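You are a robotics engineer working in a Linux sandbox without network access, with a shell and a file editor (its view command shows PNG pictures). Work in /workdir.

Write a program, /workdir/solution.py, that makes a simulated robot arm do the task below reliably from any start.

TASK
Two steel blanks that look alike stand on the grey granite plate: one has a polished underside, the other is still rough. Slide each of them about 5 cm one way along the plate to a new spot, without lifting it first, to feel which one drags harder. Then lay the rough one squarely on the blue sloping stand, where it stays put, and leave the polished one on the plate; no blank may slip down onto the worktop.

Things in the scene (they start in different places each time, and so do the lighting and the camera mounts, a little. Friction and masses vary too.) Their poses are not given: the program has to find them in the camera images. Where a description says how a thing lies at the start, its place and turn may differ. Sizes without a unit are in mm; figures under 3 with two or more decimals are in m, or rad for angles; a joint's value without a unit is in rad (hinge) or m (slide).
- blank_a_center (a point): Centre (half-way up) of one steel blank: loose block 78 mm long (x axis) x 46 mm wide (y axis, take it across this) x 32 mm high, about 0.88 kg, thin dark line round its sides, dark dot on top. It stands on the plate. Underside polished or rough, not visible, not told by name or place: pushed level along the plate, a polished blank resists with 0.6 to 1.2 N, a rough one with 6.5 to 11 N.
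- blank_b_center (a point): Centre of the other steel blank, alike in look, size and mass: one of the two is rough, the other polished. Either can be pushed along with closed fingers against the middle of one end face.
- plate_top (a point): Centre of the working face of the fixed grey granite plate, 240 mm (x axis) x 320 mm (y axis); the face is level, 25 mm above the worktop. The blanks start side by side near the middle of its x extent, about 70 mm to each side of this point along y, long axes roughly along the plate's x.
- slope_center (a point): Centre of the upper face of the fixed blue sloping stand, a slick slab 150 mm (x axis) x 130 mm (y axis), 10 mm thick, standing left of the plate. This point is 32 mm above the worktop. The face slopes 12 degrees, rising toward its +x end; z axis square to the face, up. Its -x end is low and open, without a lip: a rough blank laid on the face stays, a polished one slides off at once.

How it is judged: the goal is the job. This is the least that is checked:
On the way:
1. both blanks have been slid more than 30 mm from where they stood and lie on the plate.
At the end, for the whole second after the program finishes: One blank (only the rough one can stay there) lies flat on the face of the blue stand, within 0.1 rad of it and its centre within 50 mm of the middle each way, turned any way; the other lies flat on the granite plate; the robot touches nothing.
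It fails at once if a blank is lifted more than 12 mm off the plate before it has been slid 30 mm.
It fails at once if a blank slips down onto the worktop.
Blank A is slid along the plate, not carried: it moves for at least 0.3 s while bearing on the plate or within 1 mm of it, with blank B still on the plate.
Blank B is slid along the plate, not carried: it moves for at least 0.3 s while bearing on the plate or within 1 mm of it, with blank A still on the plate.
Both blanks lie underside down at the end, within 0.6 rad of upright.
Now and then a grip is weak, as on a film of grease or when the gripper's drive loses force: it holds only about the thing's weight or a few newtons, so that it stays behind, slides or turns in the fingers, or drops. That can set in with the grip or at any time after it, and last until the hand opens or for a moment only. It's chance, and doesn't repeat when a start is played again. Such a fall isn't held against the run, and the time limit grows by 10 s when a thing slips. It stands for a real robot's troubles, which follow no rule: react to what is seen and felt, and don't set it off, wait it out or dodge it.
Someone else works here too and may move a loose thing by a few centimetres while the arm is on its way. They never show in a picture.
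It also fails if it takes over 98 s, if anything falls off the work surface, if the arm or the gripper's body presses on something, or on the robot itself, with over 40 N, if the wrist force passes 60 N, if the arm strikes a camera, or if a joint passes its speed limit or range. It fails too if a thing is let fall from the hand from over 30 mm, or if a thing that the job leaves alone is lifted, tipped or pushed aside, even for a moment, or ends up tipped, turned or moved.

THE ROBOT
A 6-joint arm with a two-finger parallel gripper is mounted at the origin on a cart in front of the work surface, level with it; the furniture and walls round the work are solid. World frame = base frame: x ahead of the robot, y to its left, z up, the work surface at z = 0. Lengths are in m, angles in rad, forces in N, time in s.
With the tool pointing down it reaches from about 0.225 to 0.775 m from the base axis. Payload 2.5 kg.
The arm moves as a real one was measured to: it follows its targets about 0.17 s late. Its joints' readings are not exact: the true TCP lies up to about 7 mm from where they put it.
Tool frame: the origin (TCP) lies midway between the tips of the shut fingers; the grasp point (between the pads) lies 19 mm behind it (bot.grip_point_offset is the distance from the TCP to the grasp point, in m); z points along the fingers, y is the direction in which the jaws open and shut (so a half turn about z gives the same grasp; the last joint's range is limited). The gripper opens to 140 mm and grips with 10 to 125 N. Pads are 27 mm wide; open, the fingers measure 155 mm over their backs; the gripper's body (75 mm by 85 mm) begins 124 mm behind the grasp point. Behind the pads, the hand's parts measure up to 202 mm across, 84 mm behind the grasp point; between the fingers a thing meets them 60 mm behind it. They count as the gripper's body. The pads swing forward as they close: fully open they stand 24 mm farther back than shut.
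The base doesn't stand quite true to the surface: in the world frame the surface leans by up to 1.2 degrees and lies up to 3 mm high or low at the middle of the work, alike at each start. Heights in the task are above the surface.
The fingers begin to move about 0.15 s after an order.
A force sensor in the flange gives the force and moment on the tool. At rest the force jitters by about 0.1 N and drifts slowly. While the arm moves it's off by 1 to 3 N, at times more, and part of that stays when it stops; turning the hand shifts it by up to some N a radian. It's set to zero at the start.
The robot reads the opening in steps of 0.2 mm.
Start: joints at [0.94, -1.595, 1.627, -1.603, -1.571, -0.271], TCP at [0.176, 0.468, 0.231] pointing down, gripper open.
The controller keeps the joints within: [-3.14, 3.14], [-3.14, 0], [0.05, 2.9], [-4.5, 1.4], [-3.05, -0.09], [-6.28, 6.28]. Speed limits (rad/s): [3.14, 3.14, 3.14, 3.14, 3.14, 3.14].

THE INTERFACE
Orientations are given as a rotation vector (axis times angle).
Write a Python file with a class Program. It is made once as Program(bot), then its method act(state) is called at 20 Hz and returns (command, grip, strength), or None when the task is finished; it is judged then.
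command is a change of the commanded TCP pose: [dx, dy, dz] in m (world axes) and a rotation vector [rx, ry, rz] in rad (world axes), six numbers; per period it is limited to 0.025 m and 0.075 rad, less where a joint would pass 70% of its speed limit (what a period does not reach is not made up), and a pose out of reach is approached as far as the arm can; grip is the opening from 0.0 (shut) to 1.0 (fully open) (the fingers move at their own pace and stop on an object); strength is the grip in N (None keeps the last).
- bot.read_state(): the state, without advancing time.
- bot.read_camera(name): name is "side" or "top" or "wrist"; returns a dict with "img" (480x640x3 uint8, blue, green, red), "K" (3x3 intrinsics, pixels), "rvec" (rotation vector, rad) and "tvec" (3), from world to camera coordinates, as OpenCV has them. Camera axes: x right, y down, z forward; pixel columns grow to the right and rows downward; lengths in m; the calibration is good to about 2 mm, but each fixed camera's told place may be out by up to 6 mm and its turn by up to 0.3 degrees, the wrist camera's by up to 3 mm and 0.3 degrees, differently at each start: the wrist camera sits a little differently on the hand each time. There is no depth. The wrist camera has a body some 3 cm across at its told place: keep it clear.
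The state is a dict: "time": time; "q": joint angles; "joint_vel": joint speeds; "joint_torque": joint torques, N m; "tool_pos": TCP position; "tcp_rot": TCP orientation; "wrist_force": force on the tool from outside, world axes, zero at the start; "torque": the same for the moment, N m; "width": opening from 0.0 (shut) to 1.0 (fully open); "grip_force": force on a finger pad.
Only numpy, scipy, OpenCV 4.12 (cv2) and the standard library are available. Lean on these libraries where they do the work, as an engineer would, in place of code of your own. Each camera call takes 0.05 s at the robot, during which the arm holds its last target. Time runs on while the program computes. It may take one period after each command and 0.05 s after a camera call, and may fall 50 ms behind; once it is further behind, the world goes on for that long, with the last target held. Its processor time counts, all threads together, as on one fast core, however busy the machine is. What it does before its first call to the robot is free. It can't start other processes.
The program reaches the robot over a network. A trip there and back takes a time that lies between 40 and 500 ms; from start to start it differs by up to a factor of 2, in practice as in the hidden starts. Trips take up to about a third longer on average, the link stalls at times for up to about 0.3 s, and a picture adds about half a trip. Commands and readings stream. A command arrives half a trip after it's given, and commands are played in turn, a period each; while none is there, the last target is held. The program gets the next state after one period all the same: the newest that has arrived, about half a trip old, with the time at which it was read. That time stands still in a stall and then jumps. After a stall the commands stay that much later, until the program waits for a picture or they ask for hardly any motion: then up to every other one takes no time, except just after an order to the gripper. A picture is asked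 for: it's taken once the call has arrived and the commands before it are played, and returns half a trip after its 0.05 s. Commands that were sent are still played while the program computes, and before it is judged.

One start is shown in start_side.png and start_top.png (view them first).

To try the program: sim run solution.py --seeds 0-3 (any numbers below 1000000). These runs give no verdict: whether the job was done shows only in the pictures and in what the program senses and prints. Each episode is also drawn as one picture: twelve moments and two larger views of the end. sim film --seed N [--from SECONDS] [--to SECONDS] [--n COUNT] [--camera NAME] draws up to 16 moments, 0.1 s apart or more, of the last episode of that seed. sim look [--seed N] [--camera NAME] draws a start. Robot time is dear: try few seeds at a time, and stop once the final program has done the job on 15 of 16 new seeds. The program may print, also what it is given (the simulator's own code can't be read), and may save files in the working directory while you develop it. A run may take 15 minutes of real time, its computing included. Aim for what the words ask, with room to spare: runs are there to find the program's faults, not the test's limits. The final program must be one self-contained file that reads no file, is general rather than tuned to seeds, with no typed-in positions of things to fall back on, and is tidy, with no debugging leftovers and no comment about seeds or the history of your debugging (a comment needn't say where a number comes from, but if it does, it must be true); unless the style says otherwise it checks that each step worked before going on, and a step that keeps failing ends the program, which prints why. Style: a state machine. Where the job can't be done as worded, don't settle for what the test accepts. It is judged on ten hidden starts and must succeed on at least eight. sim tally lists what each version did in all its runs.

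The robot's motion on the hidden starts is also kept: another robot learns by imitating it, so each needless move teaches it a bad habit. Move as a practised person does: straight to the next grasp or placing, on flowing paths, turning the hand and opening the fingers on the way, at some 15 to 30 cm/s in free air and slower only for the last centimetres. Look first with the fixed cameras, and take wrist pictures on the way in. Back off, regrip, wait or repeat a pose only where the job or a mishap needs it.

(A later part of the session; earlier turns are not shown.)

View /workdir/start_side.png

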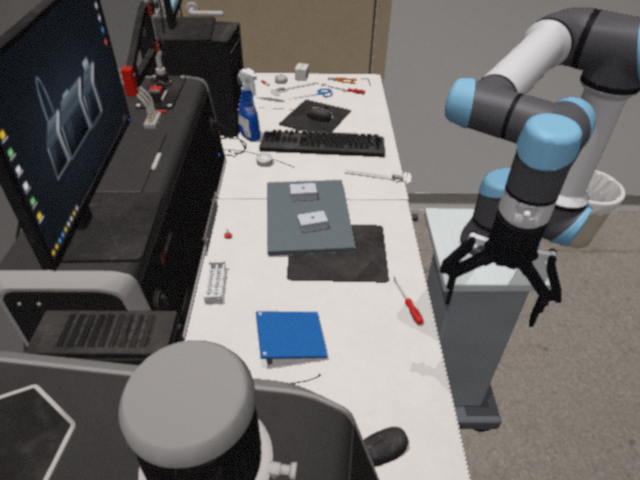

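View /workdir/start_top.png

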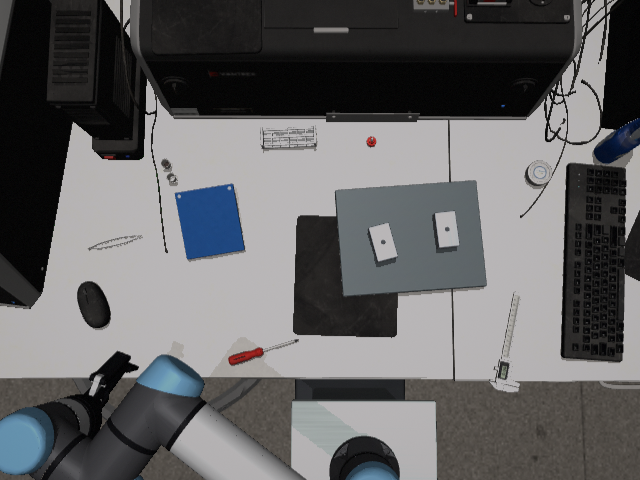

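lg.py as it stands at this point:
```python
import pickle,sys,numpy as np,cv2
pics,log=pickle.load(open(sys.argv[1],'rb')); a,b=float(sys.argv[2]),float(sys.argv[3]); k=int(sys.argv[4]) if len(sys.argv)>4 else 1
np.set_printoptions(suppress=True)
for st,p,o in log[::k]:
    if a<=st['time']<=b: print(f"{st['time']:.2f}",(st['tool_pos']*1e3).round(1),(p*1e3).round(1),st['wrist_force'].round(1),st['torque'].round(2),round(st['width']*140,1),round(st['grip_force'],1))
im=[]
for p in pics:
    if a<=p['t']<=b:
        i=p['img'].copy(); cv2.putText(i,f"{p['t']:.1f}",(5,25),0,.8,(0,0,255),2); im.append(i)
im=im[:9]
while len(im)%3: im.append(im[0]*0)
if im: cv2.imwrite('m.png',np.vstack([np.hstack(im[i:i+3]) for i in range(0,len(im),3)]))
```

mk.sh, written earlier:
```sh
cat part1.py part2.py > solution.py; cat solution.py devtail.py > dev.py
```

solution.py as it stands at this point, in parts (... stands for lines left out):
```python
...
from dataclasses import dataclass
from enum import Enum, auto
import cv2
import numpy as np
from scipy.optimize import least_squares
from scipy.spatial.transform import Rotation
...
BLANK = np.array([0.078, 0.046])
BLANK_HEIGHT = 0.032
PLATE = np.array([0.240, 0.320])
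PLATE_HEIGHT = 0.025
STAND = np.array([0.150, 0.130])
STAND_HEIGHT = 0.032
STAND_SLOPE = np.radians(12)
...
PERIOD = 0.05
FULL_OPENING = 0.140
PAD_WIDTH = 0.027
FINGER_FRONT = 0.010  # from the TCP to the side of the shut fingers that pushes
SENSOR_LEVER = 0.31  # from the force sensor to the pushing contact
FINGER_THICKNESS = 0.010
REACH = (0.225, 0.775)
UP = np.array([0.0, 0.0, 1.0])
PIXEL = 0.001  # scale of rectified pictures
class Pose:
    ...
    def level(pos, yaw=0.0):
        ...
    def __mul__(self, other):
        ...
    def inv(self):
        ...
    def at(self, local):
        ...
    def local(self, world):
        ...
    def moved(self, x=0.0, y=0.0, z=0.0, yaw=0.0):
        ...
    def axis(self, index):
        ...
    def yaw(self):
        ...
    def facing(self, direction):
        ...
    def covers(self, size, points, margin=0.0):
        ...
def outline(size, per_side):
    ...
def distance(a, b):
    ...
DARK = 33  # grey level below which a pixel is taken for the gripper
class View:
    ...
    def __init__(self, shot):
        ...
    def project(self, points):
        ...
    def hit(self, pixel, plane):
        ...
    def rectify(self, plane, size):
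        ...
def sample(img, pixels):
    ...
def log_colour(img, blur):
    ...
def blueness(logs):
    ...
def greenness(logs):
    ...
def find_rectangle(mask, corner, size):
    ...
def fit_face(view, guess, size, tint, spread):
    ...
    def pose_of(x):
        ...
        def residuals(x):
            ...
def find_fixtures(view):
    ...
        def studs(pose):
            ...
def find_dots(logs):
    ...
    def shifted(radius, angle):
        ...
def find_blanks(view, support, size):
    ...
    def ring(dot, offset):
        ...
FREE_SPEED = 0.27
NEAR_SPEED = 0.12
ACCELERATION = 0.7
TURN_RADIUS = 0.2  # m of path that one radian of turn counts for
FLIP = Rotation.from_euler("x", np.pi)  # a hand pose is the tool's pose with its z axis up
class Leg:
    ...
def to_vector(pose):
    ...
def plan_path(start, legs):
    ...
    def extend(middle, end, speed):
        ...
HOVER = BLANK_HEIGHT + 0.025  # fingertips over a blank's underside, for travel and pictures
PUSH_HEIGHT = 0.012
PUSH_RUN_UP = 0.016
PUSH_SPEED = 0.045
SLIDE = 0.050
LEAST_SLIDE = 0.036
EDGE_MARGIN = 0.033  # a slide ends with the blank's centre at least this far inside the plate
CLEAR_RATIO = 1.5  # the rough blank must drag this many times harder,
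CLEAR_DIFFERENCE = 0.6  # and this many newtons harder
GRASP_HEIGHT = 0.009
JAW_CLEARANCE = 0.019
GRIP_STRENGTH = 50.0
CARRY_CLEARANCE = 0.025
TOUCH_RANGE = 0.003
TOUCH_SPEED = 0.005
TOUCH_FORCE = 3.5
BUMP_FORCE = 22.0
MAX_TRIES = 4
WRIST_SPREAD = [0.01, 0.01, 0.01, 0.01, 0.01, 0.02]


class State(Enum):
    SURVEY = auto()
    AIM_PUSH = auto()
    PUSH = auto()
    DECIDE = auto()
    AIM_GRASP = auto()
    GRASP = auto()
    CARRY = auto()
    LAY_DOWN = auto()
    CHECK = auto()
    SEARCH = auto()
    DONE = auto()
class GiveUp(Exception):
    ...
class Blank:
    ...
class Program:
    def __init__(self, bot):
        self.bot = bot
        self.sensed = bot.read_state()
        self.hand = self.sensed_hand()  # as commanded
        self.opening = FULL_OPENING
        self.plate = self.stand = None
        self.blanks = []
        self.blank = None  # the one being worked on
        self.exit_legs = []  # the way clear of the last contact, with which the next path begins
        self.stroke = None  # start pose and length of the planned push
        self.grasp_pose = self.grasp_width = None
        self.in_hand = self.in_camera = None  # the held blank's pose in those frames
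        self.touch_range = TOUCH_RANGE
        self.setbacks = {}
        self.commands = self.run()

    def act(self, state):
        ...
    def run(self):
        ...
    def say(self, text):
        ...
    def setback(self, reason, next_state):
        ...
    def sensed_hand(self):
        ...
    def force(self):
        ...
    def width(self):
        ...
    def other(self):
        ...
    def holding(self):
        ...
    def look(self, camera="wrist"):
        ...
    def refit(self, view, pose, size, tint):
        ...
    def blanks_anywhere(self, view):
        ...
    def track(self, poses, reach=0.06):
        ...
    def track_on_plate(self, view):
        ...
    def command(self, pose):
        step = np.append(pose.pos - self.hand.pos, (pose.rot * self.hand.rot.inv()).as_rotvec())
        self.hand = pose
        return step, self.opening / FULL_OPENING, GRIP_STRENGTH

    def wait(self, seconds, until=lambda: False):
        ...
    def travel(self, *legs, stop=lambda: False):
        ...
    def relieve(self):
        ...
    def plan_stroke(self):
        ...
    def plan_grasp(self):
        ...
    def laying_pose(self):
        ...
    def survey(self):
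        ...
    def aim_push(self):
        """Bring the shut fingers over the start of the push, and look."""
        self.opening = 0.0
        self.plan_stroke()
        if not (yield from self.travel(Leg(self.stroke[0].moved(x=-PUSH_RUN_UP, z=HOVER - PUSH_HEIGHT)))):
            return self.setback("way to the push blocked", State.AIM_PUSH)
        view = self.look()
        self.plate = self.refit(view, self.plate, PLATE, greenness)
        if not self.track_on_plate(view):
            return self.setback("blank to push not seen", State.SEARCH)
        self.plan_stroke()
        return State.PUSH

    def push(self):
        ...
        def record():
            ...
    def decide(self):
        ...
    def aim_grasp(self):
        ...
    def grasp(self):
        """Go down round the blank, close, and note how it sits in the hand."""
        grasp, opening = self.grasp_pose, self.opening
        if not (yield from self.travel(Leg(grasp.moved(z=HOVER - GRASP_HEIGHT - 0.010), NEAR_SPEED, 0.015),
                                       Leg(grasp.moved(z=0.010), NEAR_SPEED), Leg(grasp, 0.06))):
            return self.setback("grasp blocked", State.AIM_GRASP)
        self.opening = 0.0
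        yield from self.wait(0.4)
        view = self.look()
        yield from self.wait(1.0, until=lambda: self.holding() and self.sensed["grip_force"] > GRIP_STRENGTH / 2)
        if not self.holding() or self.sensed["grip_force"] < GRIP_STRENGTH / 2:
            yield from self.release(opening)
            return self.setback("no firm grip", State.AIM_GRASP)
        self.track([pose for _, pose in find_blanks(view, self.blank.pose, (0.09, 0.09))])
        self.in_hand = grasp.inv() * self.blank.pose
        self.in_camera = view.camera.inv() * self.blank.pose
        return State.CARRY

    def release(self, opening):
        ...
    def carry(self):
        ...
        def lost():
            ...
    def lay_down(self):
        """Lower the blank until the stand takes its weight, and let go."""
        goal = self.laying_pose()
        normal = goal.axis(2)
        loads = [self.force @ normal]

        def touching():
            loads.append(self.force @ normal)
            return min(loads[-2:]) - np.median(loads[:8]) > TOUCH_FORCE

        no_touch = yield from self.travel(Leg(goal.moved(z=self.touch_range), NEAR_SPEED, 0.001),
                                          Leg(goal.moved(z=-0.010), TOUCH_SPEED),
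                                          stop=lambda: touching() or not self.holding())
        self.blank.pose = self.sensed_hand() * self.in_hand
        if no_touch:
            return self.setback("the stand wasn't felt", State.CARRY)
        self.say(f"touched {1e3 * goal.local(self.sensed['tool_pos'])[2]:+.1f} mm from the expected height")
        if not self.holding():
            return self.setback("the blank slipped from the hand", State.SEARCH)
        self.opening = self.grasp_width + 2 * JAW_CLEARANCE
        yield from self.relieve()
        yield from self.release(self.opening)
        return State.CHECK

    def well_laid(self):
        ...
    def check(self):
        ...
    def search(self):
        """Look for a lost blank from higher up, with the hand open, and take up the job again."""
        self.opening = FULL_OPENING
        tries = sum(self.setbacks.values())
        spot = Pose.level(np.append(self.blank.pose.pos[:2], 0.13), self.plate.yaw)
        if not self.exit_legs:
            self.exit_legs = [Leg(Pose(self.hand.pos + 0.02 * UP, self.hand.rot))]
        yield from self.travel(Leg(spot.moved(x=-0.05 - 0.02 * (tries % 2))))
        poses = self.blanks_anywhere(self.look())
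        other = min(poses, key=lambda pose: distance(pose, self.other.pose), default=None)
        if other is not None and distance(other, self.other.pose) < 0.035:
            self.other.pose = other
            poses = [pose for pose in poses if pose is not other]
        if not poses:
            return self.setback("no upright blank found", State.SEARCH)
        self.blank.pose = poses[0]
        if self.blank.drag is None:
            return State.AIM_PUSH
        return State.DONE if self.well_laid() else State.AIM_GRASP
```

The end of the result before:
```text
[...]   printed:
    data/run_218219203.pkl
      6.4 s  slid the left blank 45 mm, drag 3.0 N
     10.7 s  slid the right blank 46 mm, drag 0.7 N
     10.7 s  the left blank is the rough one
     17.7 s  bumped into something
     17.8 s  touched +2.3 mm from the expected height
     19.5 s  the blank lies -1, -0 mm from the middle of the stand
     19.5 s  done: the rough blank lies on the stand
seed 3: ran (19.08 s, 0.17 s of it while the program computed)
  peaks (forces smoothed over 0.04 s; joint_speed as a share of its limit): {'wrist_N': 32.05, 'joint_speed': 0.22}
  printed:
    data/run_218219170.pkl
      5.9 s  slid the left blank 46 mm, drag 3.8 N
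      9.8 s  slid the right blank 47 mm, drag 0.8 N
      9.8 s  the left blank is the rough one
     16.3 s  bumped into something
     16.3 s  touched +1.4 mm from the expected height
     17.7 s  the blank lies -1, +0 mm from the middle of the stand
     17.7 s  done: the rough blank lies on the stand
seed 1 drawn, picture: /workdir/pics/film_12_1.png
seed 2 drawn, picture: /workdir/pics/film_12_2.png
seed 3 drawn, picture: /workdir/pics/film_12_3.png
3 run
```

```bash
cd /workdir; python3 lg.py data/run_218219266.pkl 15.3 17.3; echo; python3 lg.py data/run_218219203.pkl 16.5 18.7;  python3 lg.py data/run_218219203.pkl 11 20 5
```

View /workdir/m.png

View /workdir/pics/film_12_2.png

```text
15.65 [506.9 296.5  64.3] [508.9 297.   62.2] [-6.1  0.7 -8.9] [ 0.31  0.94 -0.05] 43.9 50.6
15.69 [506.8 296.7  64.3] [510.6 296.8  58.4] [-5.8  0.7 -8.9] [ 0.3   0.93 -0.06] 43.9 50.6
15.75 [506.8 296.9  64.3] [512.9 296.4  53.4] [-6.4  0.8 -8.9] [ 0.28  0.95 -0.05] 43.9 50.6
15.81 [506.8 297.   64.3] [515.2 296.1  48.2] [-5.9  0.9 -8.6] [ 0.27  0.94 -0.05] 43.9 50.6
15.83 [506.8 297.   64.3] [516.9 295.8  44.3] [-6.1  0.7 -8.7] [ 0.28  0.94 -0.06] 43.9 50.6
15.88 [506.8 297.   64.3] [517.9 295.6  41.8] [-6.   0.6 -8.8] [ 0.26  0.93 -0.06] 43.9 50.6
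15.93 [506.8 297.   64.3] [518.1 295.5  40.8] [-6.4  0.6 -8.5] [ 0.26  0.95 -0.06] 43.9 50.6
16.01 [507.1 297.   63.8] [518.2 295.5  40.5] [-6.5  0.2 -7.8] [ 0.26  0.97 -0.06] 43.9 50.6
16.05 [507.6 297.   62.8] [518.2 295.4  40.3] [-6.6  0.6 -7.7] [ 0.26  0.97 -0.07] 43.9 50.6
16.10 [508.6 296.8  60.7] [518.3 295.4  40. ] [-6.6  0.3 -7.3] [ 0.27  0.97 -0.07] 43.9 50.6
16.14 [509.7 296.7  58.4] [518.3 295.4  39.8] [-6.1  0.7 -9.1] [ 0.32  0.86 -0.06] 43.9 50.7
16.20 [511.  296.4  55. ] [518.4 295.4  39.5] [-7.   1.  -7.8] [ 0.31  0.96 -0.06] 43.9 50.6
16.26 [512.8 296.1  51.2] [518.4 295.3  39.3] [-5.9  1.2 -8.1] [ 0.36  0.89 -0.05] 43.9 50.6
16.29 [513.8 296.   48.9] [518.5 295.3  39. ] [-5.6  1.2 -8.3] [ 0.37  0.87 -0.05] 43.9 50.6
16.32 [514.7 295.8  46.7] [518.5 295.3  38.8] [-5.3  1.3 -8.7] [ 0.41  0.85 -0.05] 43.9 50.7
16.41 [516.2 295.5  42.6] [518.6 295.3  38.6] [-5.9  0.8 -8.7] [ 0.41  0.87 -0.05] 43.9 50.7
16.43 [516.5 295.4  41.8] [518.6 295.3  38.3] [-5.7  1.  -8.6] [ 0.42  0.86 -0.05] 43.9 50.6
16.51 [517.2 295.5  40.6] [518.7 295.2  38.1] [-12.7   0.5   4.4] [ 0.07  1.76 -0.2 ] 43.9 51.9
16.54 [517.5 295.6  40.6] [517.5 295.6  40.6] [-13.6   0.8   6.9] [ 0.04  1.88 -0.23] 43.9 52.1
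16.60 [517.9 295.7  40.5] [517.5 295.6  40.6] [-16.    0.5  11.5] [-0.17  2.34 -0.3 ] 43.9 52.6
16.66 [518.2 295.7  40.5] [517.5 295.6  40.6] [-17.8   0.3  15.5] [-0.34  2.69 -0.35] 43.9 53.0
16.70 [518.3 295.8  40.5] [517.5 295.6  40.6] [-19.6  -0.1  18.3] [-0.47  2.92 -0.39] 43.9 53.2
16.74 [518.4 295.8  40.5] [517.5 295.6  40.6] [-20.2  -0.3  21.1] [-0.63  3.16 -0.43] 43.9 53.5
16.77 [518.5 295.8  40.4] [517.5 295.6  40.6] [-21.3  -0.9  22.9] [-0.7   3.36 -0.45] 43.9 53.7
16.84 [518.7 295.9  40.4] [517.5 295.6  40.6] [-23.4  -1.1  26.8] [-0.87  3.75 -0.51] 43.9 54.1
16.89 [518.8 295.9  40.4] [517.5 295.6  40.6] [-24.7  -1.1  30. ] [-0.98  4.04 -0.56] 43.9 54.4
16.95 [518.7 296.   40.5] [517.5 295.6  40.6] [-17.7  -0.2  19.1] [-0.35  2.34 -0.27] 43.9 53.3
16.99 [518.6 296.   40.6] [517.5 295.6  40.6] [-8.1  2.1  6.4] [0.55 0.16 0.08] 43.9 52.0
17.04 [518.2 295.8  40.5] [517.5 295.6  40.6] [-6.2  0.7 -0.5] [ 0.17  0.39 -0.05] 49.9 0.0
17.09 [517.8 295.6  40.3] [517.4 295.6  41.4] [-6.1  0.8 -0.3] [ 0.17  0.4  -0.05] 62.1 0.0
17.15 [517.7 295.6  40.4] [516.9 295.9  43.7] [-5.8  1.2 -0.1] [ 0.16  0.37 -0.04] 76.8 0.0
17.21 [517.6 295.6  40.5] [516.2 296.2  47.6] [-6.1  1.5 -0.1] [ 0.17  0.36 -0.04] 83.8 0.0
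17.23 [517.6 295.6  40.5] [515.1 296.8  53. ] [-5.9  1.   0.1] [ 0.18  0.38 -0.04] 84.0 0.0
17.30 [517.6 295.6  40.6] [513.8 297.4  60. ] [-6.3  1.5 -0.3] [ 0.18  0.37 -0.06] 84.0 0.0

16.79 [541.2 311.8  64.1] [541.5 314.4  61.7] [-1.1 -1.  -8.7] [-0.27  0.94  0.  ] 43.9 50.8
16.79 [541.2 311.8  64.1] [541.4 314.7  57.4] [-1.1 -1.  -8.7] [-0.27  0.94  0.  ] 43.9 50.8
16.98 [540.8 313.7  64.1] [541.4 315.1  51.6] [-1.  -1.5 -8.6] [-0.39  0.92 -0.03] 43.9 50.8
17.02 [540.8 313.8  64.1] [541.3 315.4  45.7] [-0.8 -1.3 -8.4] [-0.4   0.9  -0.02] 43.9 50.8
17.07 [540.8 313.8  64.1] [541.2 315.7  41.3] [-0.8 -1.6 -8.5] [-0.4   0.91 -0.02] 43.9 50.8
17.12 [540.8 313.9  64.1] [541.3 315.9  38.5] [-0.9 -1.5 -9. ] [-0.39  0.91 -0.02] 43.9 50.8
17.18 [540.8 313.9  64.1] [541.4 316.   37.6] [-1.1 -1.6 -8.5] [-0.4   0.91 -0.03] 43.9 50.8
17.23 [540.8 313.9  63.8] [541.5 316.   37.3] [-1.  -1.3 -8.1] [-0.4   0.88 -0.03] 43.9 50.8
17.29 [540.9 314.   62.7] [541.5 316.   37.1] [-0.9 -1.1 -7.5] [-0.4   0.85 -0.02] 43.9 50.8
17.32 [540.9 314.1  61.8] [541.6 316.   36.8] [-1. -1. -7.] [-0.41  0.86 -0.03] 43.9 50.8
17.38 [540.9 314.3  58.3] [541.6 316.1  36.6] [-1.2 -0.6 -7.2] [-0.4   0.87 -0.03] 43.9 50.8
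17.43 [540.8 314.6  54.1] [541.7 316.1  36.3] [-1.1 -0.9 -8.4] [-0.39  0.88 -0.02] 43.9 50.8
17.48 [540.7 314.9  49.7] [541.7 316.1  36.1] [-0.9 -1.6 -9. ] [-0.38  0.9  -0.02] 43.9 50.9
17.53 [540.5 315.2  44.8] [541.8 316.1  35.9] [-0.8 -0.6 -9. ] [-0.39  0.94 -0.02] 43.9 50.9
17.58 [540.5 315.4  41.6] [541.8 316.1  35.6] [-0.7 -1.2 -8.7] [-0.35  0.91 -0.02] 43.9 50.9
17.63 [540.4 315.5  39.3] [541.9 316.1  35.4] [-1.2 -1.3 -9. ] [-0.37  0.95 -0.02] 43.9 50.9
17.68 [540.7 315.6  38.4] [541.9 316.2  35.1] [-9.6 -3.6 11.3] [-1.    1.96 -0.16] 43.9 52.7
17.73 [541.3 315.9  38.4] [541.3 315.9  38.4] [-14.5  -5.8  19.4] [-1.56  3.07 -0.2 ] 43.9 53.5
17.78 [541.6 316.   38.4] [541.6 316.   38.4] [-17.2  -6.8  24.8] [-1.83  3.59 -0.21] 43.9 54.0
17.82 [541.8 316.   38.4] [541.6 316.   38.4] [-17.9  -7.5  27.4] [-1.96  3.87 -0.21] 43.9 54.3
17.89 [542.1 316.2  38.4] [541.6 316.   38.4] [-21.   -8.2  32.9] [-2.22  4.41 -0.2 ] 43.9 54.9
17.93 [542.2 316.2  38.4] [541.6 316.   38.4] [-22.4  -9.   36.2] [-2.33  4.69 -0.18] 43.9 55.1
17.99 [542.4 316.3  38.4] [541.6 316.   38.4] [-24.3  -9.7  40.1] [-2.49  5.06 -0.18] 43.9 55.5
18.03 [542.5 316.3  38.4] [541.6 316.   38.4] [-25.4 -10.4  42.9] [-2.61  5.31 -0.17] 43.9 55.8
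18.07 [542.6 316.4  38.4] [541.6 316.   38.4] [-26.3 -10.6  45.4] [-2.71  5.57 -0.17] 43.9 56.1
18.14 [542.7 316.4  38.5] [541.6 316.   38.4] [-18.8  -7.5  33.4] [-1.98  3.85 -0.15] 43.9 55.0
18.19 [542.6 316.3  38.7] [541.6 316.   38.4] [-4.3 -2.2 12.9] [-0.54  0.58 -0.07] 43.9 52.8
18.23 [542.5 316.3  38.8] [541.6 316.   38.4] [ 0.  -0.3  6.2] [-0.04 -0.41  0.01] 43.9 52.1
18.28 [542.1 316.1  38.5] [541.6 316.   38.4] [-1.3 -0.4 -1.1] [-0.11  0.47  0.  ] 48.1 0.0
18.31 [541.8 316.   38.3] [541.5 315.9  39.2] [-1.  -0.5  0.3] [-0.13  0.39 -0.02] 53.9 0.0
18.38 [541.7 316.   38.3] [541.  315.8  41.5] [-1.  -0.8  0.2] [-0.15  0.36 -0.02] 70.5 0.0
18.43 [541.7 316.   38.4] [540.3 315.5  45.4] [-1.  -0.8  0.5] [-0.14  0.35 -0.02] 83.1 0.0
18.48 [541.7 316.   38.4] [539.2 315.1  50.8] [-1.1 -0.8  0.1] [-0.16  0.35 -0.02] 84.0 0.0
18.54 [541.7 316.   38.4] [537.8 314.6  57.8] [-1.3 -1.   0.3] [-0.13  0.36 -0.02] 84.0 0.0
18.58 [541.6 316.   38.4] [536.3 314.   66. ] [-1.2 -0.8  0.3] [-0.14  0.36 -0.02] 84.0 0.0
18.59 [541.6 316.   38.4] [534.9 313.5  73. ] [-1.1 -0.8  0.2] [-0.14  0.35 -0.01] 84.0 0.0
18.64 [541.7 316.   38.4] [533.8 313.2  78.4] [-1.1 -0.6  0.1] [-0.13  0.35 -0.02] 84.0 0.0
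11.07 [ 532.4 -182.1   39.2] [ 521.2 -177.8   63.1] [-3.  -0.7  0.1] [ 0.08  0.23 -0.03] -0.0 0.4
11.31 [ 528.6 -180.8   40.6] [ 530.2 -157.5   83.8] [-1.8 -1.2 -0.1] [-0.   -0.02 -0.02] 20.3 0.0
11.55 [ 522.1 -177.6   61. ] [ 559.9 -104.9   83. ] [-2.1 -1.   0.3] [-0.04  0.02 -0.02] 80.7 0.0
11.80 [ 529.7 -159.8   81.6] [585.4 -59.6  82.3] [-3.2 -1.5  0.9] [-0.11  0.06 -0.03] 84.0 0.0
12.05 [ 556.6 -111.9   83.1] [592.6 -48.5  81.8] [-1.9 -1.2  0.1] [ 0.01 -0.02 -0.03] 84.0 0.0
12.84 [591.8 -48.2  82.1] [612.5 -55.3  70.4] [-1.7 -1.1  0. ] [ 0.01 -0.03 -0.03] 84.0 0.0
13.11 [593.5 -48.8  81.6] [614.8 -56.4  42.2] [-2.1 -0.9  0.5] [ 0.03  0.05 -0.03] 84.0 0.0
13.33 [608.4 -53.9  73. ] [614.9 -56.5  35.6] [-1.6 -0.9  0.5] [-0.02 -0.09 -0.02] 84.0 0.0
13.62 [614.6 -56.3  46.1] [614.9 -56.5  35.6] [-1.5 -1.1  0.2] [ 0.   -0.02 -0.01] 84.0 0.0
14.36 [615.  -56.7  36.1] [614.9 -56.5  48.8] [-4.1 -1.5  6.7] [-0.3   0.77 -0.01] 43.9 52.2
14.62 [615.  -56.7  36.2] [610.4 -34.   61.4] [-0.2 -2.3 -3.1] [-0.5  -0.48 -0.01] 43.9 51.4
14.88 [614.  -55.2  49.2] [599.2  22.7  62. ] [-1.6 -2.  -8.5] [-0.21 -0.04 -0.03] 43.9 50.9
15.11 [610.6 -37.   59.6] [587.2  83.3  62.6] [-2.3 -2.5 -8.1] [-0.33 -0.03 -0.02] 43.9 50.9
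15.38 [599.9  18.   61. ] [575.2 143.9  63.3] [-2.  -0.9 -8. ] [-0.    0.2  -0.02] 43.9 50.8
15.62 [588.5  76.   61.7] [563.3 204.5  64. ] [-1.6 -1.5 -7.9] [ 0.    0.37 -0.03] 43.9 50.8
15.88 [576.5 136.4  62.3] [551.3 265.   64.6] [-1.8 -1.  -8.1] [-0.04  0.52 -0.02] 43.9 50.8
16.11 [565.3 192.9  62.9] [542.9 307.2  65.1] [-2.3 -1.4 -8.4] [-0.13  0.64 -0.03] 43.9 50.8
16.79 [541.2 311.8  64.1] [541.5 314.4  61.7] [-1.1 -1.  -8.7] [-0.27  0.94  0.  ] 43.9 50.8
17.12 [540.8 313.9  64.1] [541.3 315.9  38.5] [-0.9 -1.5 -9. ] [-0.39  0.91 -0.02] 43.9 50.8
17.38 [540.9 314.3  58.3] [541.6 316.1  36.6] [-1.2 -0.6 -7.2] [-0.4   0.87 -0.03] 43.9 50.8
17.63 [540.4 315.5  39.3] [541.9 316.1  35.4] [-1.2 -1.3 -9. ] [-0.37  0.95 -0.02] 43.9 50.9
17.89 [542.1 316.2  38.4] [541.6 316.   38.4] [-21.   -8.2  32.9] [-2.22  4.41 -0.2 ] 43.9 54.9
18.14 [542.7 316.4  38.5] [541.6 316.   38.4] [-18.8  -7.5  33.4] [-1.98  3.85 -0.15] 43.9 55.0
18.38 [541.7 316.   38.3] [541.  315.8  41.5] [-1.  -0.8  0.2] [-0.15  0.36 -0.02] 70.5 0.0
18.59 [541.6 316.   38.4] [534.9 313.5  73. ] [-1.1 -0.8  0.2] [-0.14  0.35 -0.01] 84.0 0.0
18.87 [541.  315.8  40.9] [532.5 312.7  85.4] [-0.5 -0.6 -0.8] [-0.13  0.35 -0.01] 84.0 0.0
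```

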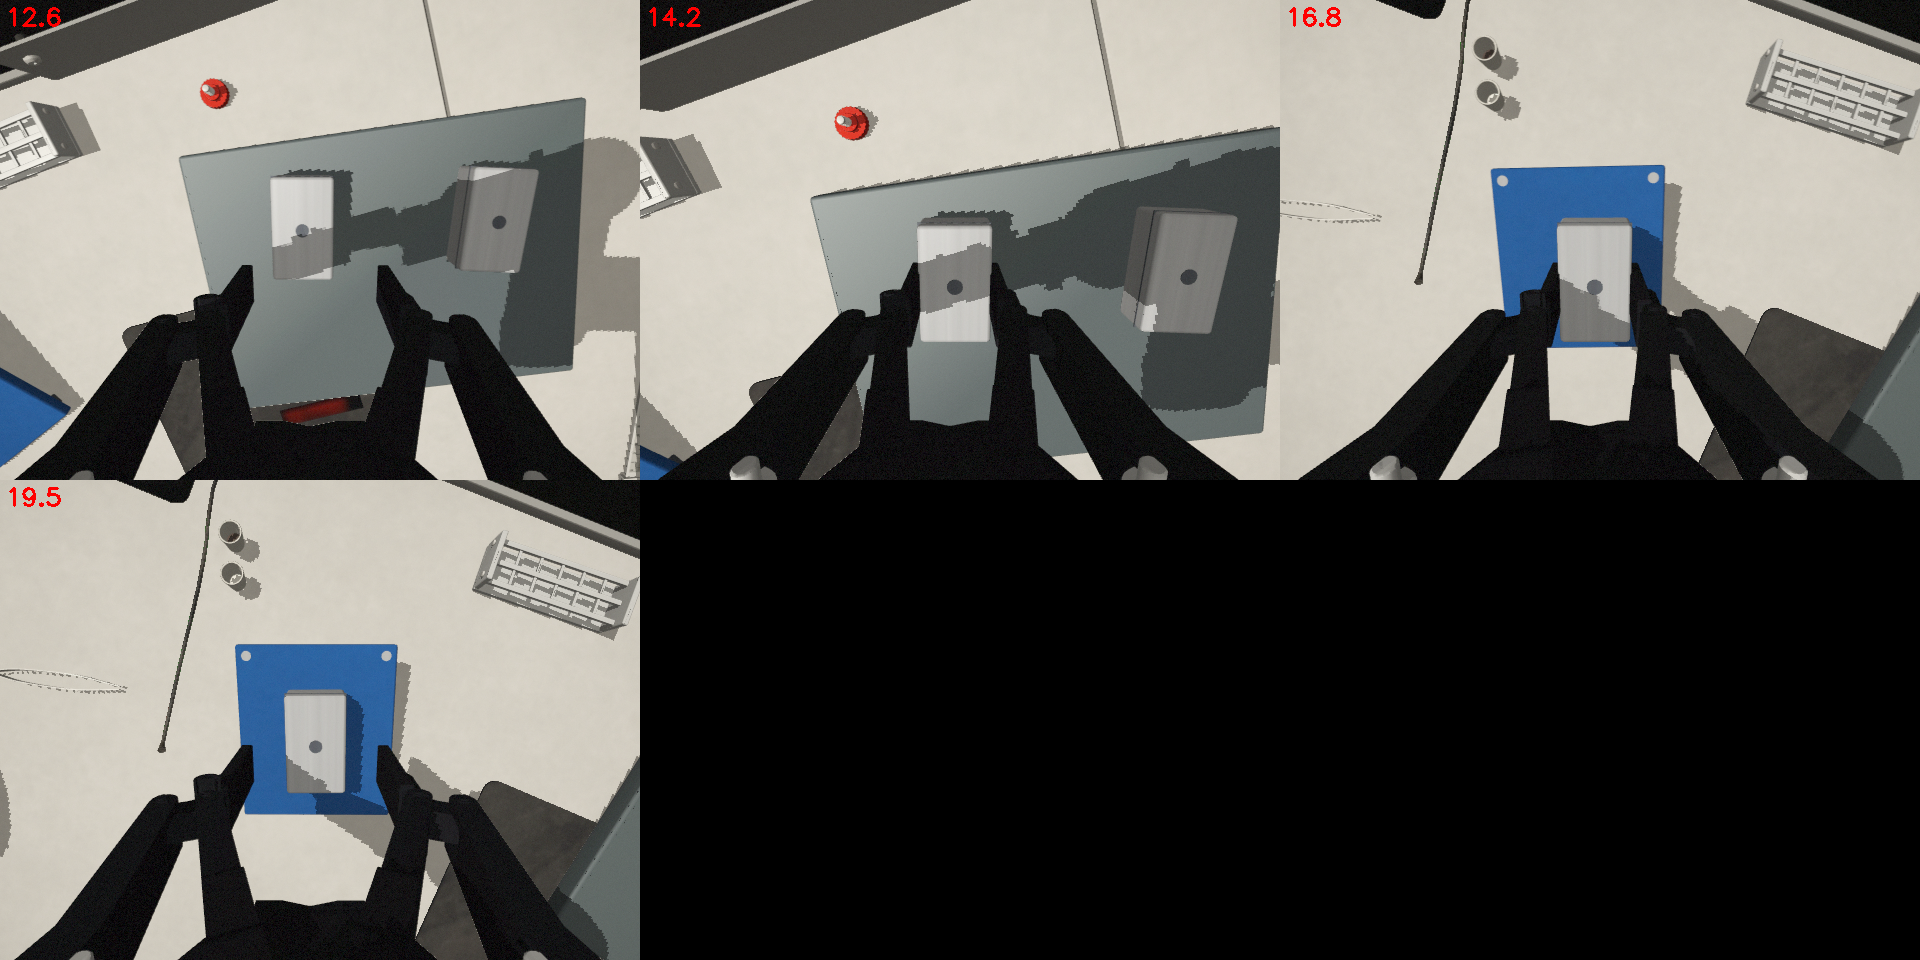

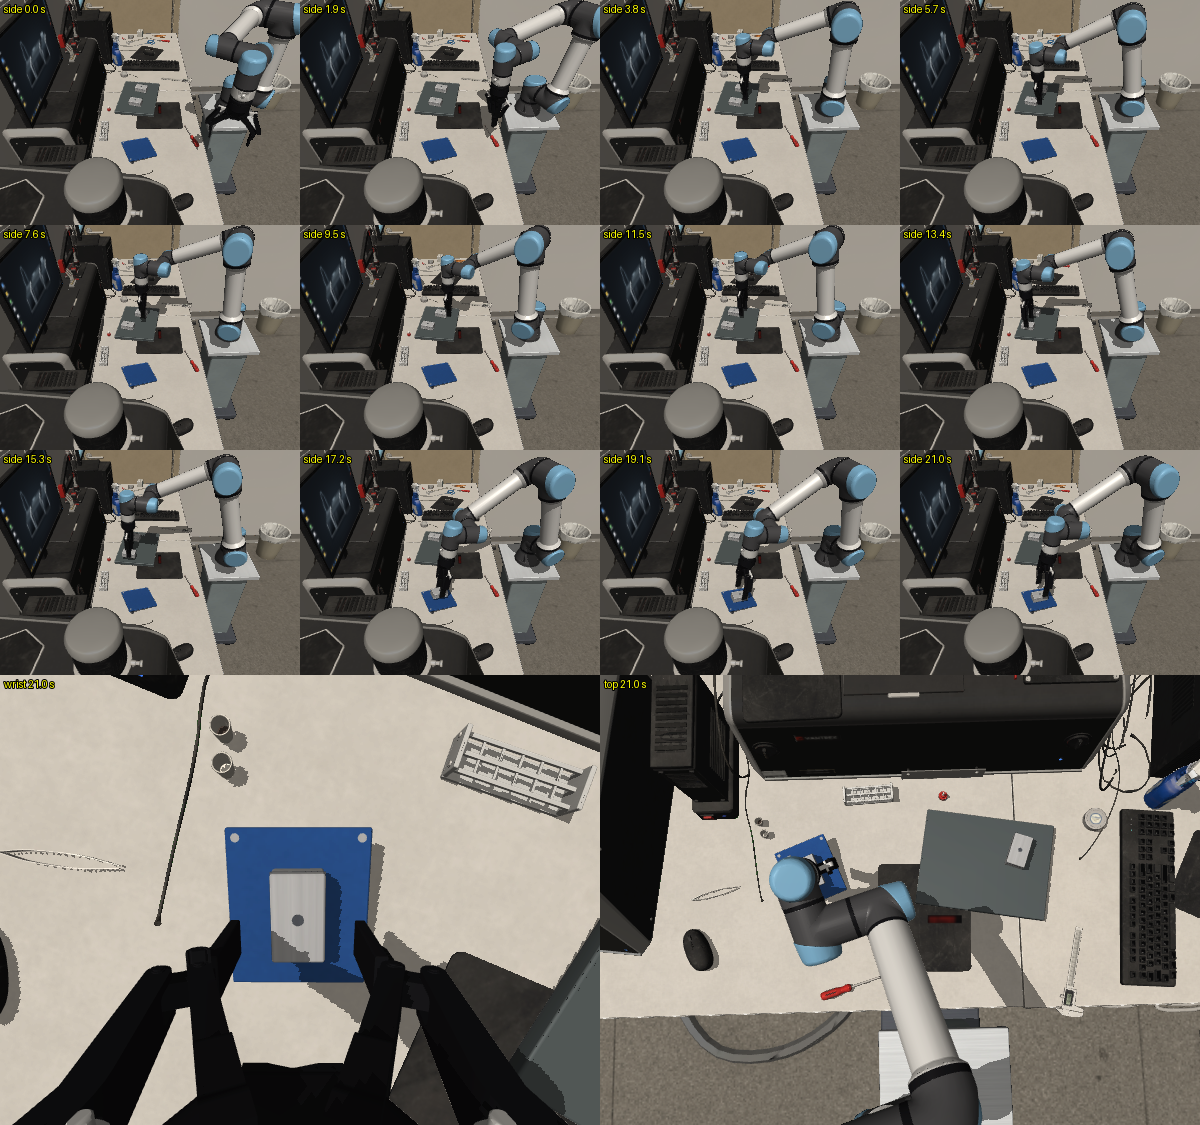

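```bash
cd /workdir; python3 - <<'E'
s=open('part2.py').read()
s=s.replace("GRIP_STRENGTH = 50.0\n","GRIP_STRENGTH = 50.0\nLAYING_STRENGTH = 20.0  # light enough for the fingers to give way if the touch is felt late\n")
s=s.replace("TOUCH_RANGE = 0.003\nTOUCH_SPEED = 0.005","TOUCH_RANGE = 0.006\nTOUCH_SPEED = 0.0045")
s=s.replace("return step, self.opening / FULL_OPENING, GRIP_STRENGTH","return step, self.opening / FULL_OPENING, self.strength")
s=s.replace("        self.opening = FULL_OPENING\n        self.plate =","        self.opening, self.strength = FULL_OPENING, GRIP_STRENGTH\n        self.plate =")
s=s.replace("""        self.opening = 0.0
        yield from self.wait(0.4)""","""        self.opening, self.strength = 0.0, GRIP_STRENGTH
        yield from self.wait(0.3)""")
s=s.replace("""        goal = self.laying_pose()
        normal""","""        self.strength = LAYING_STRENGTH
        goal = self.laying_pose()
        normal""")
s=s.replace("Leg(goal.moved(z=self.touch_range), NEAR_SPEED, 0.001)","Leg(goal.moved(z=self.touch_range), 0.08, 0.0)")
open('part2.py','w').write(s)
E
sh mk.sh; sim run dev.py --seeds 4-9
```

```text
seed 4: ran (3.6 s, 0.07 s of it while the program computed)
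  peaks (forces smoothed over 0.04 s; joint_speed as a share of its limit): {'wrist_N': 0.04, 'joint_speed': 0.0}
  printed:
    data/run_218276963.pkl
      0.5 s  plate, stand or blanks not found; going to SURVEY
      1.0 s  plate, stand or blanks not found; going to SURVEY
      1.6 s  plate, stand or blanks not found; going to SURVEY
      2.1 s  giving up in SURVEY: plate, stand or blanks not found, 4 times
seed 5: ran (4.51 s, 0.17 s of it while the program computed)
  peaks (forces smoothed over 0.04 s; joint_speed as a share of its limit): {'wrist_N': 0.04, 'joint_speed': 0.0}
  printed:
    data/run_218277048.pkl
      0.6 s  plate, stand or blanks not found; going to SURVEY
      1.4 s  plate, stand or blanks not found; going to SURVEY
      2.1 s  plate, stand or blanks not found; going to SURVEY
      2.9 s  giving up in SURVEY: plate, stand or blanks not found, 4 times
seed 6: ran (3.84 s, 0.07 s of it while the program computed)
  peaks (forces smoothed over 0.04 s; joint_speed as a share of its limit): {'wrist_N': 0.04, 'joint_speed': 0.0}
  printed:
    data/run_218276993.pkl
      0.5 s  plate, stand or blanks not found; going to SURVEY
      0.9 s  plate, stand or blanks not found; going to SURVEY
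      1.7 s  plate, stand or blanks not found; going to SURVEY
      2.3 s  giving up in SURVEY: plate, stand or blanks not found, 4 times
seed 7: ran (20.57 s, 0.11 s of it while the program computed)
  peaks (forces smoothed over 0.04 s; joint_speed as a share of its limit): {'wrist_N': 26.23, 'joint_speed': 0.3}
  printed:
    data/run_218277087.pkl
      6.0 s  slid the left blank 48 mm, drag 5.0 N
     10.2 s  slid the right blank 45 mm, drag 1.1 N
     10.2 s  the left blank is the rough one
     17.5 s  touched +2.2 mm from the expected height
     19.1 s  the blank lies -1, +0 mm from the middle of the stand
     19.1 s  done: the rough blank lies on the stand
seed 8: ran (4.38 s, 0.22 s of it while the program computed)
  peaks (forces smoothed over 0.04 s; joint_speed as a share of its limit): {'wrist_N': 0.04, 'joint_speed': 0.0}
  printed:
    data/run_218282487.pkl
      0.6 s  plate, stand or blanks not found; going to SURVEY
      1.3 s  plate, stand or blanks not found; going to SURVEY
      2.0 s  plate, stand or blanks not found; going to SURVEY
      2.8 s  giving up in SURVEY: plate, stand or blanks not found, 4 times
seed 9: ran (21.82 s, 0.12 s of it while the program computed)
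  peaks (forces smoothed over 0.04 s; joint_speed as a share of its limit): {'wrist_N': 25.33, 'joint_speed': 0.24}
  printed:
    data/run_218282750.pkl
      6.2 s  slid the left blank 48 mm, drag 0.9 N
     10.5 s  slid the right blank 48 mm, drag 4.1 N
     10.5 s  the right blank is the rough one
     18.7 s  touched +1.3 mm from the expected height
     20.4 s  the blank lies -1, -2 mm from the middle of the stand
     20.4 s  done: the rough blank lies on the stand
seed 4 drawn, picture: /workdir/pics/film_18_4.png
seed 5 drawn, picture: /workdir/pics/film_18_5.png
seed 6 drawn, picture: /workdir/pics/film_18_6.png
seed 7 drawn, picture: /workdir/pics/film_18_7.png
seed 8 drawn, picture: /workdir/pics/film_18_8.png
seed 9 drawn, picture: /workdir/pics/film_18_9.png
6 run
```

```bash
cd /workdir; cat > t3.py <<'E'
from solution import *
import pickle
out=[]
for f in ['218276963','218277048','218276993','218282487']:
    pics,_=pickle.load(open(f'data/run_{f}.pkl','rb')); v=View(pics[0]); print([p is not None for p in find_fixtures(v)])
    img, corner = v.rectify(Pose.level([.5,0.1,.025]), (.55,.9))
    logs = log_colour(img, 1.5); grey = logs[::4, ::4, 1]
    logs -= np.median(logs[::4, ::4][grey > np.percentile(grey, 65)], axis=0)
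    g=np.clip(greenness(logs)*1000+50,0,255).astype(np.uint8); m=((greenness(logs) > 0.07) & (blueness(logs) < 0.5) & (logs[..., 1] > -1.3)).astype(np.uint8)*255
    out.append(np.hstack([cv2.resize(np.rot90(x),None,fx=.7,fy=.7) for x in (img,cv2.merge([g]*3),cv2.merge([m]*3))]))
cv2.imwrite('m.png',np.vstack(out))
E
python3 t3.py
```

View /workdir/m.png

```text
[False, True]
[False, True]
[False, True]
[False, True]
```

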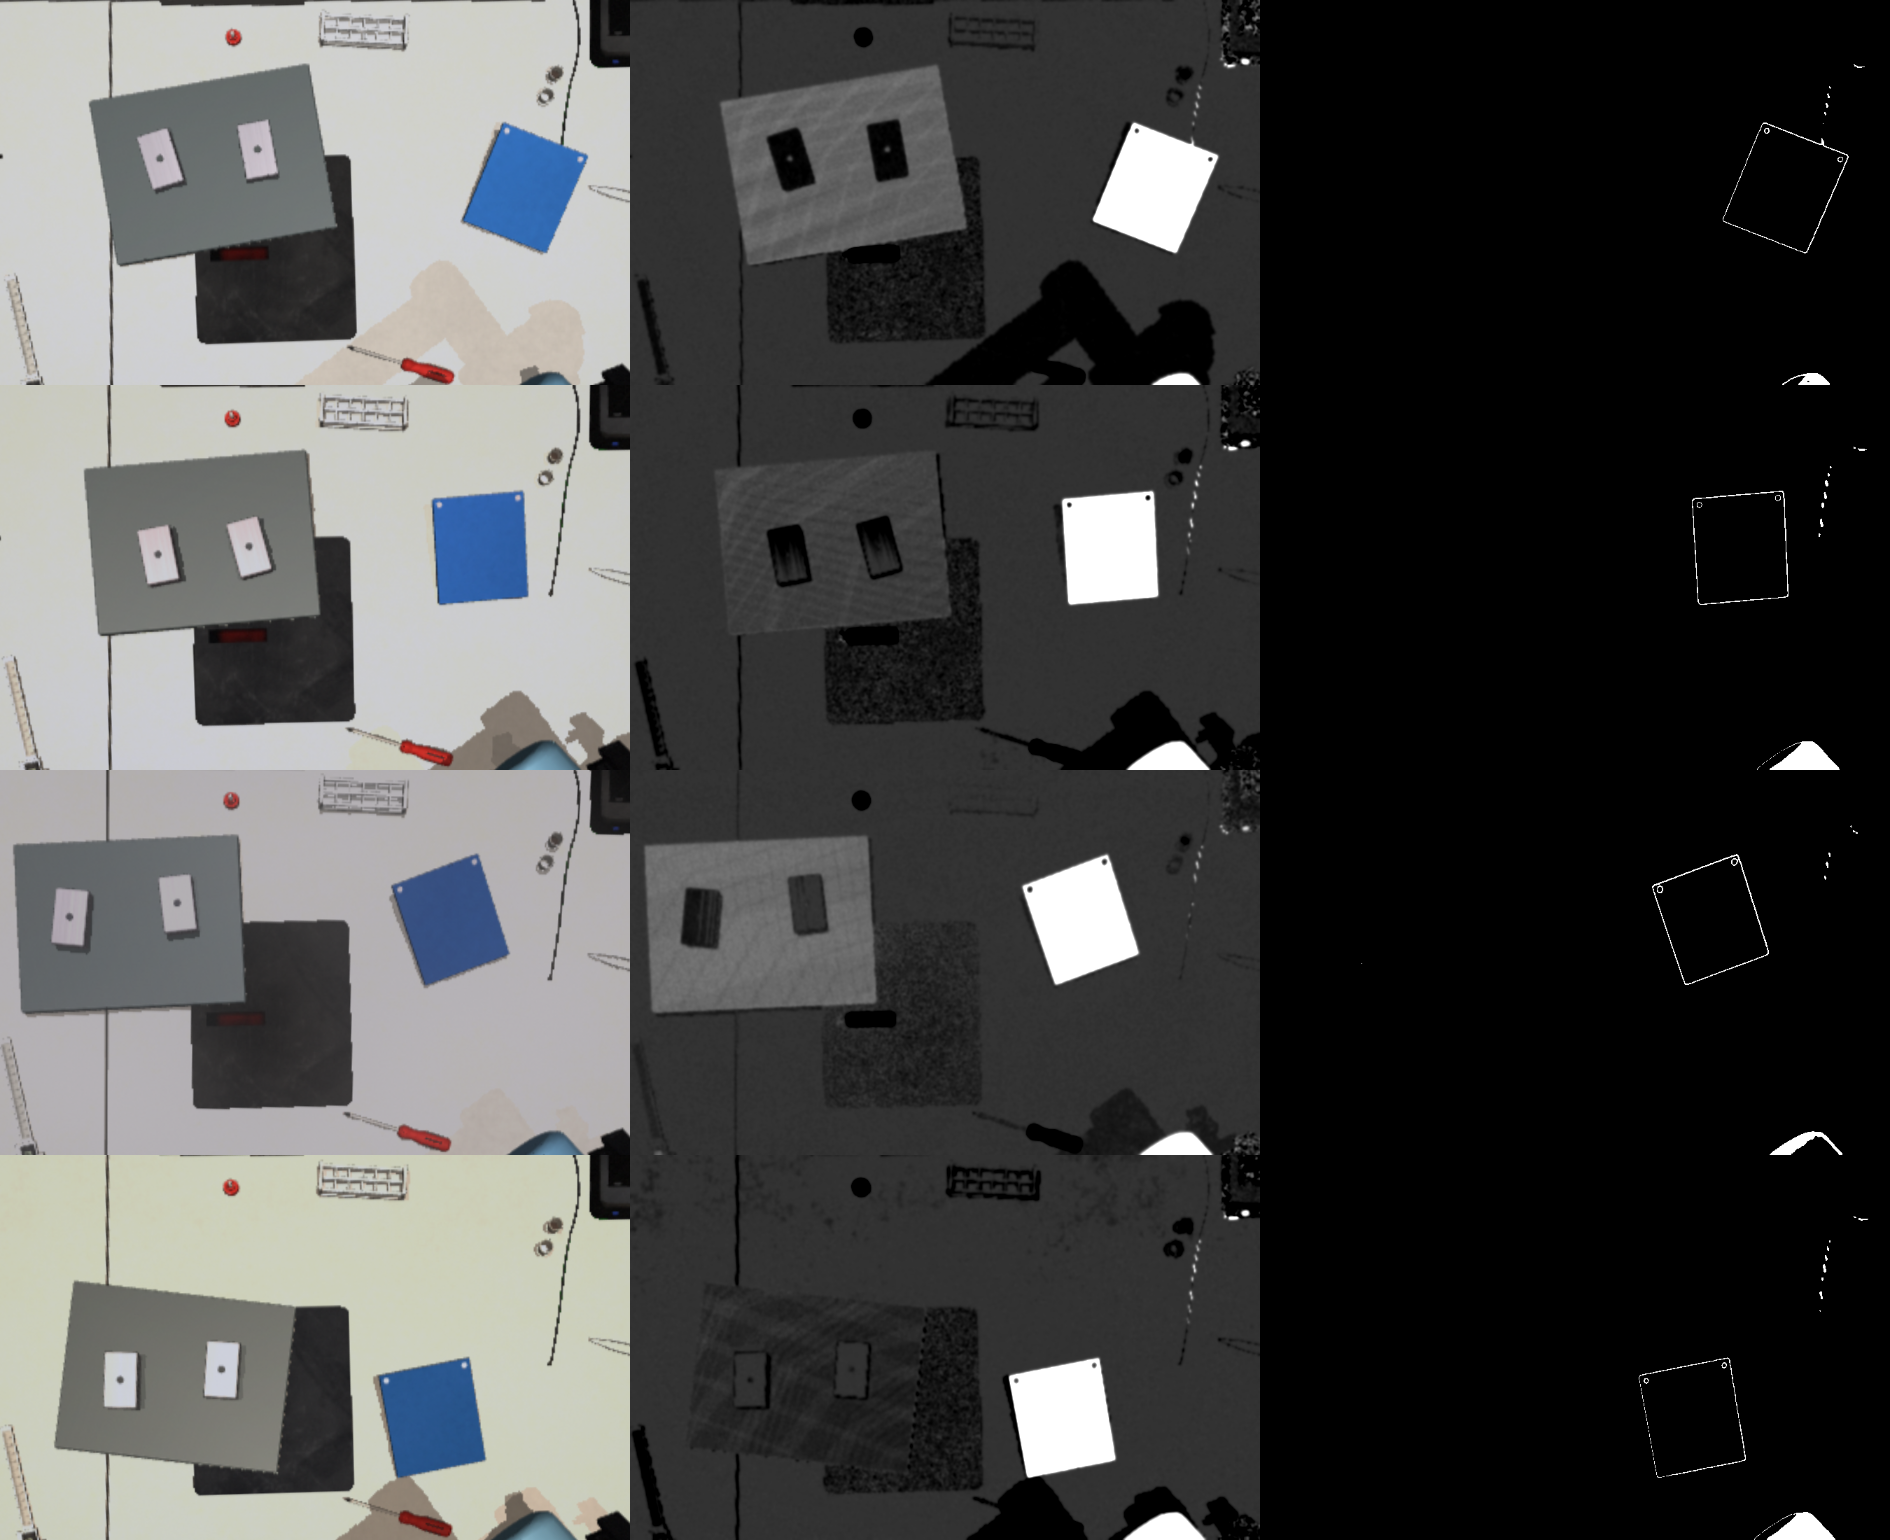

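```bash
cd /workdir; mkdir -p tops; time (for s in $(seq 100 159); do f=$(sim look --seed $s --camera top | awk '{print $2}'); mv $f tops/$s.png; done); python3 -c "
import cv2,numpy as np
im=[cv2.imread(f'tops/{i}.png')[100:380,120:560] for i in range(100,160)]
im=[cv2.resize(i,None,fx=.6,fy=.6,interpolation=3) for i in im]
cv2.imwrite('m.png',np.vstack([np.hstack(im[i:i+6]) for i in range(0,60,6)]))"
```

View /workdir/m.png

```text

real	1m46.311s
user	0m1.499s
sys	0m0.513s
```

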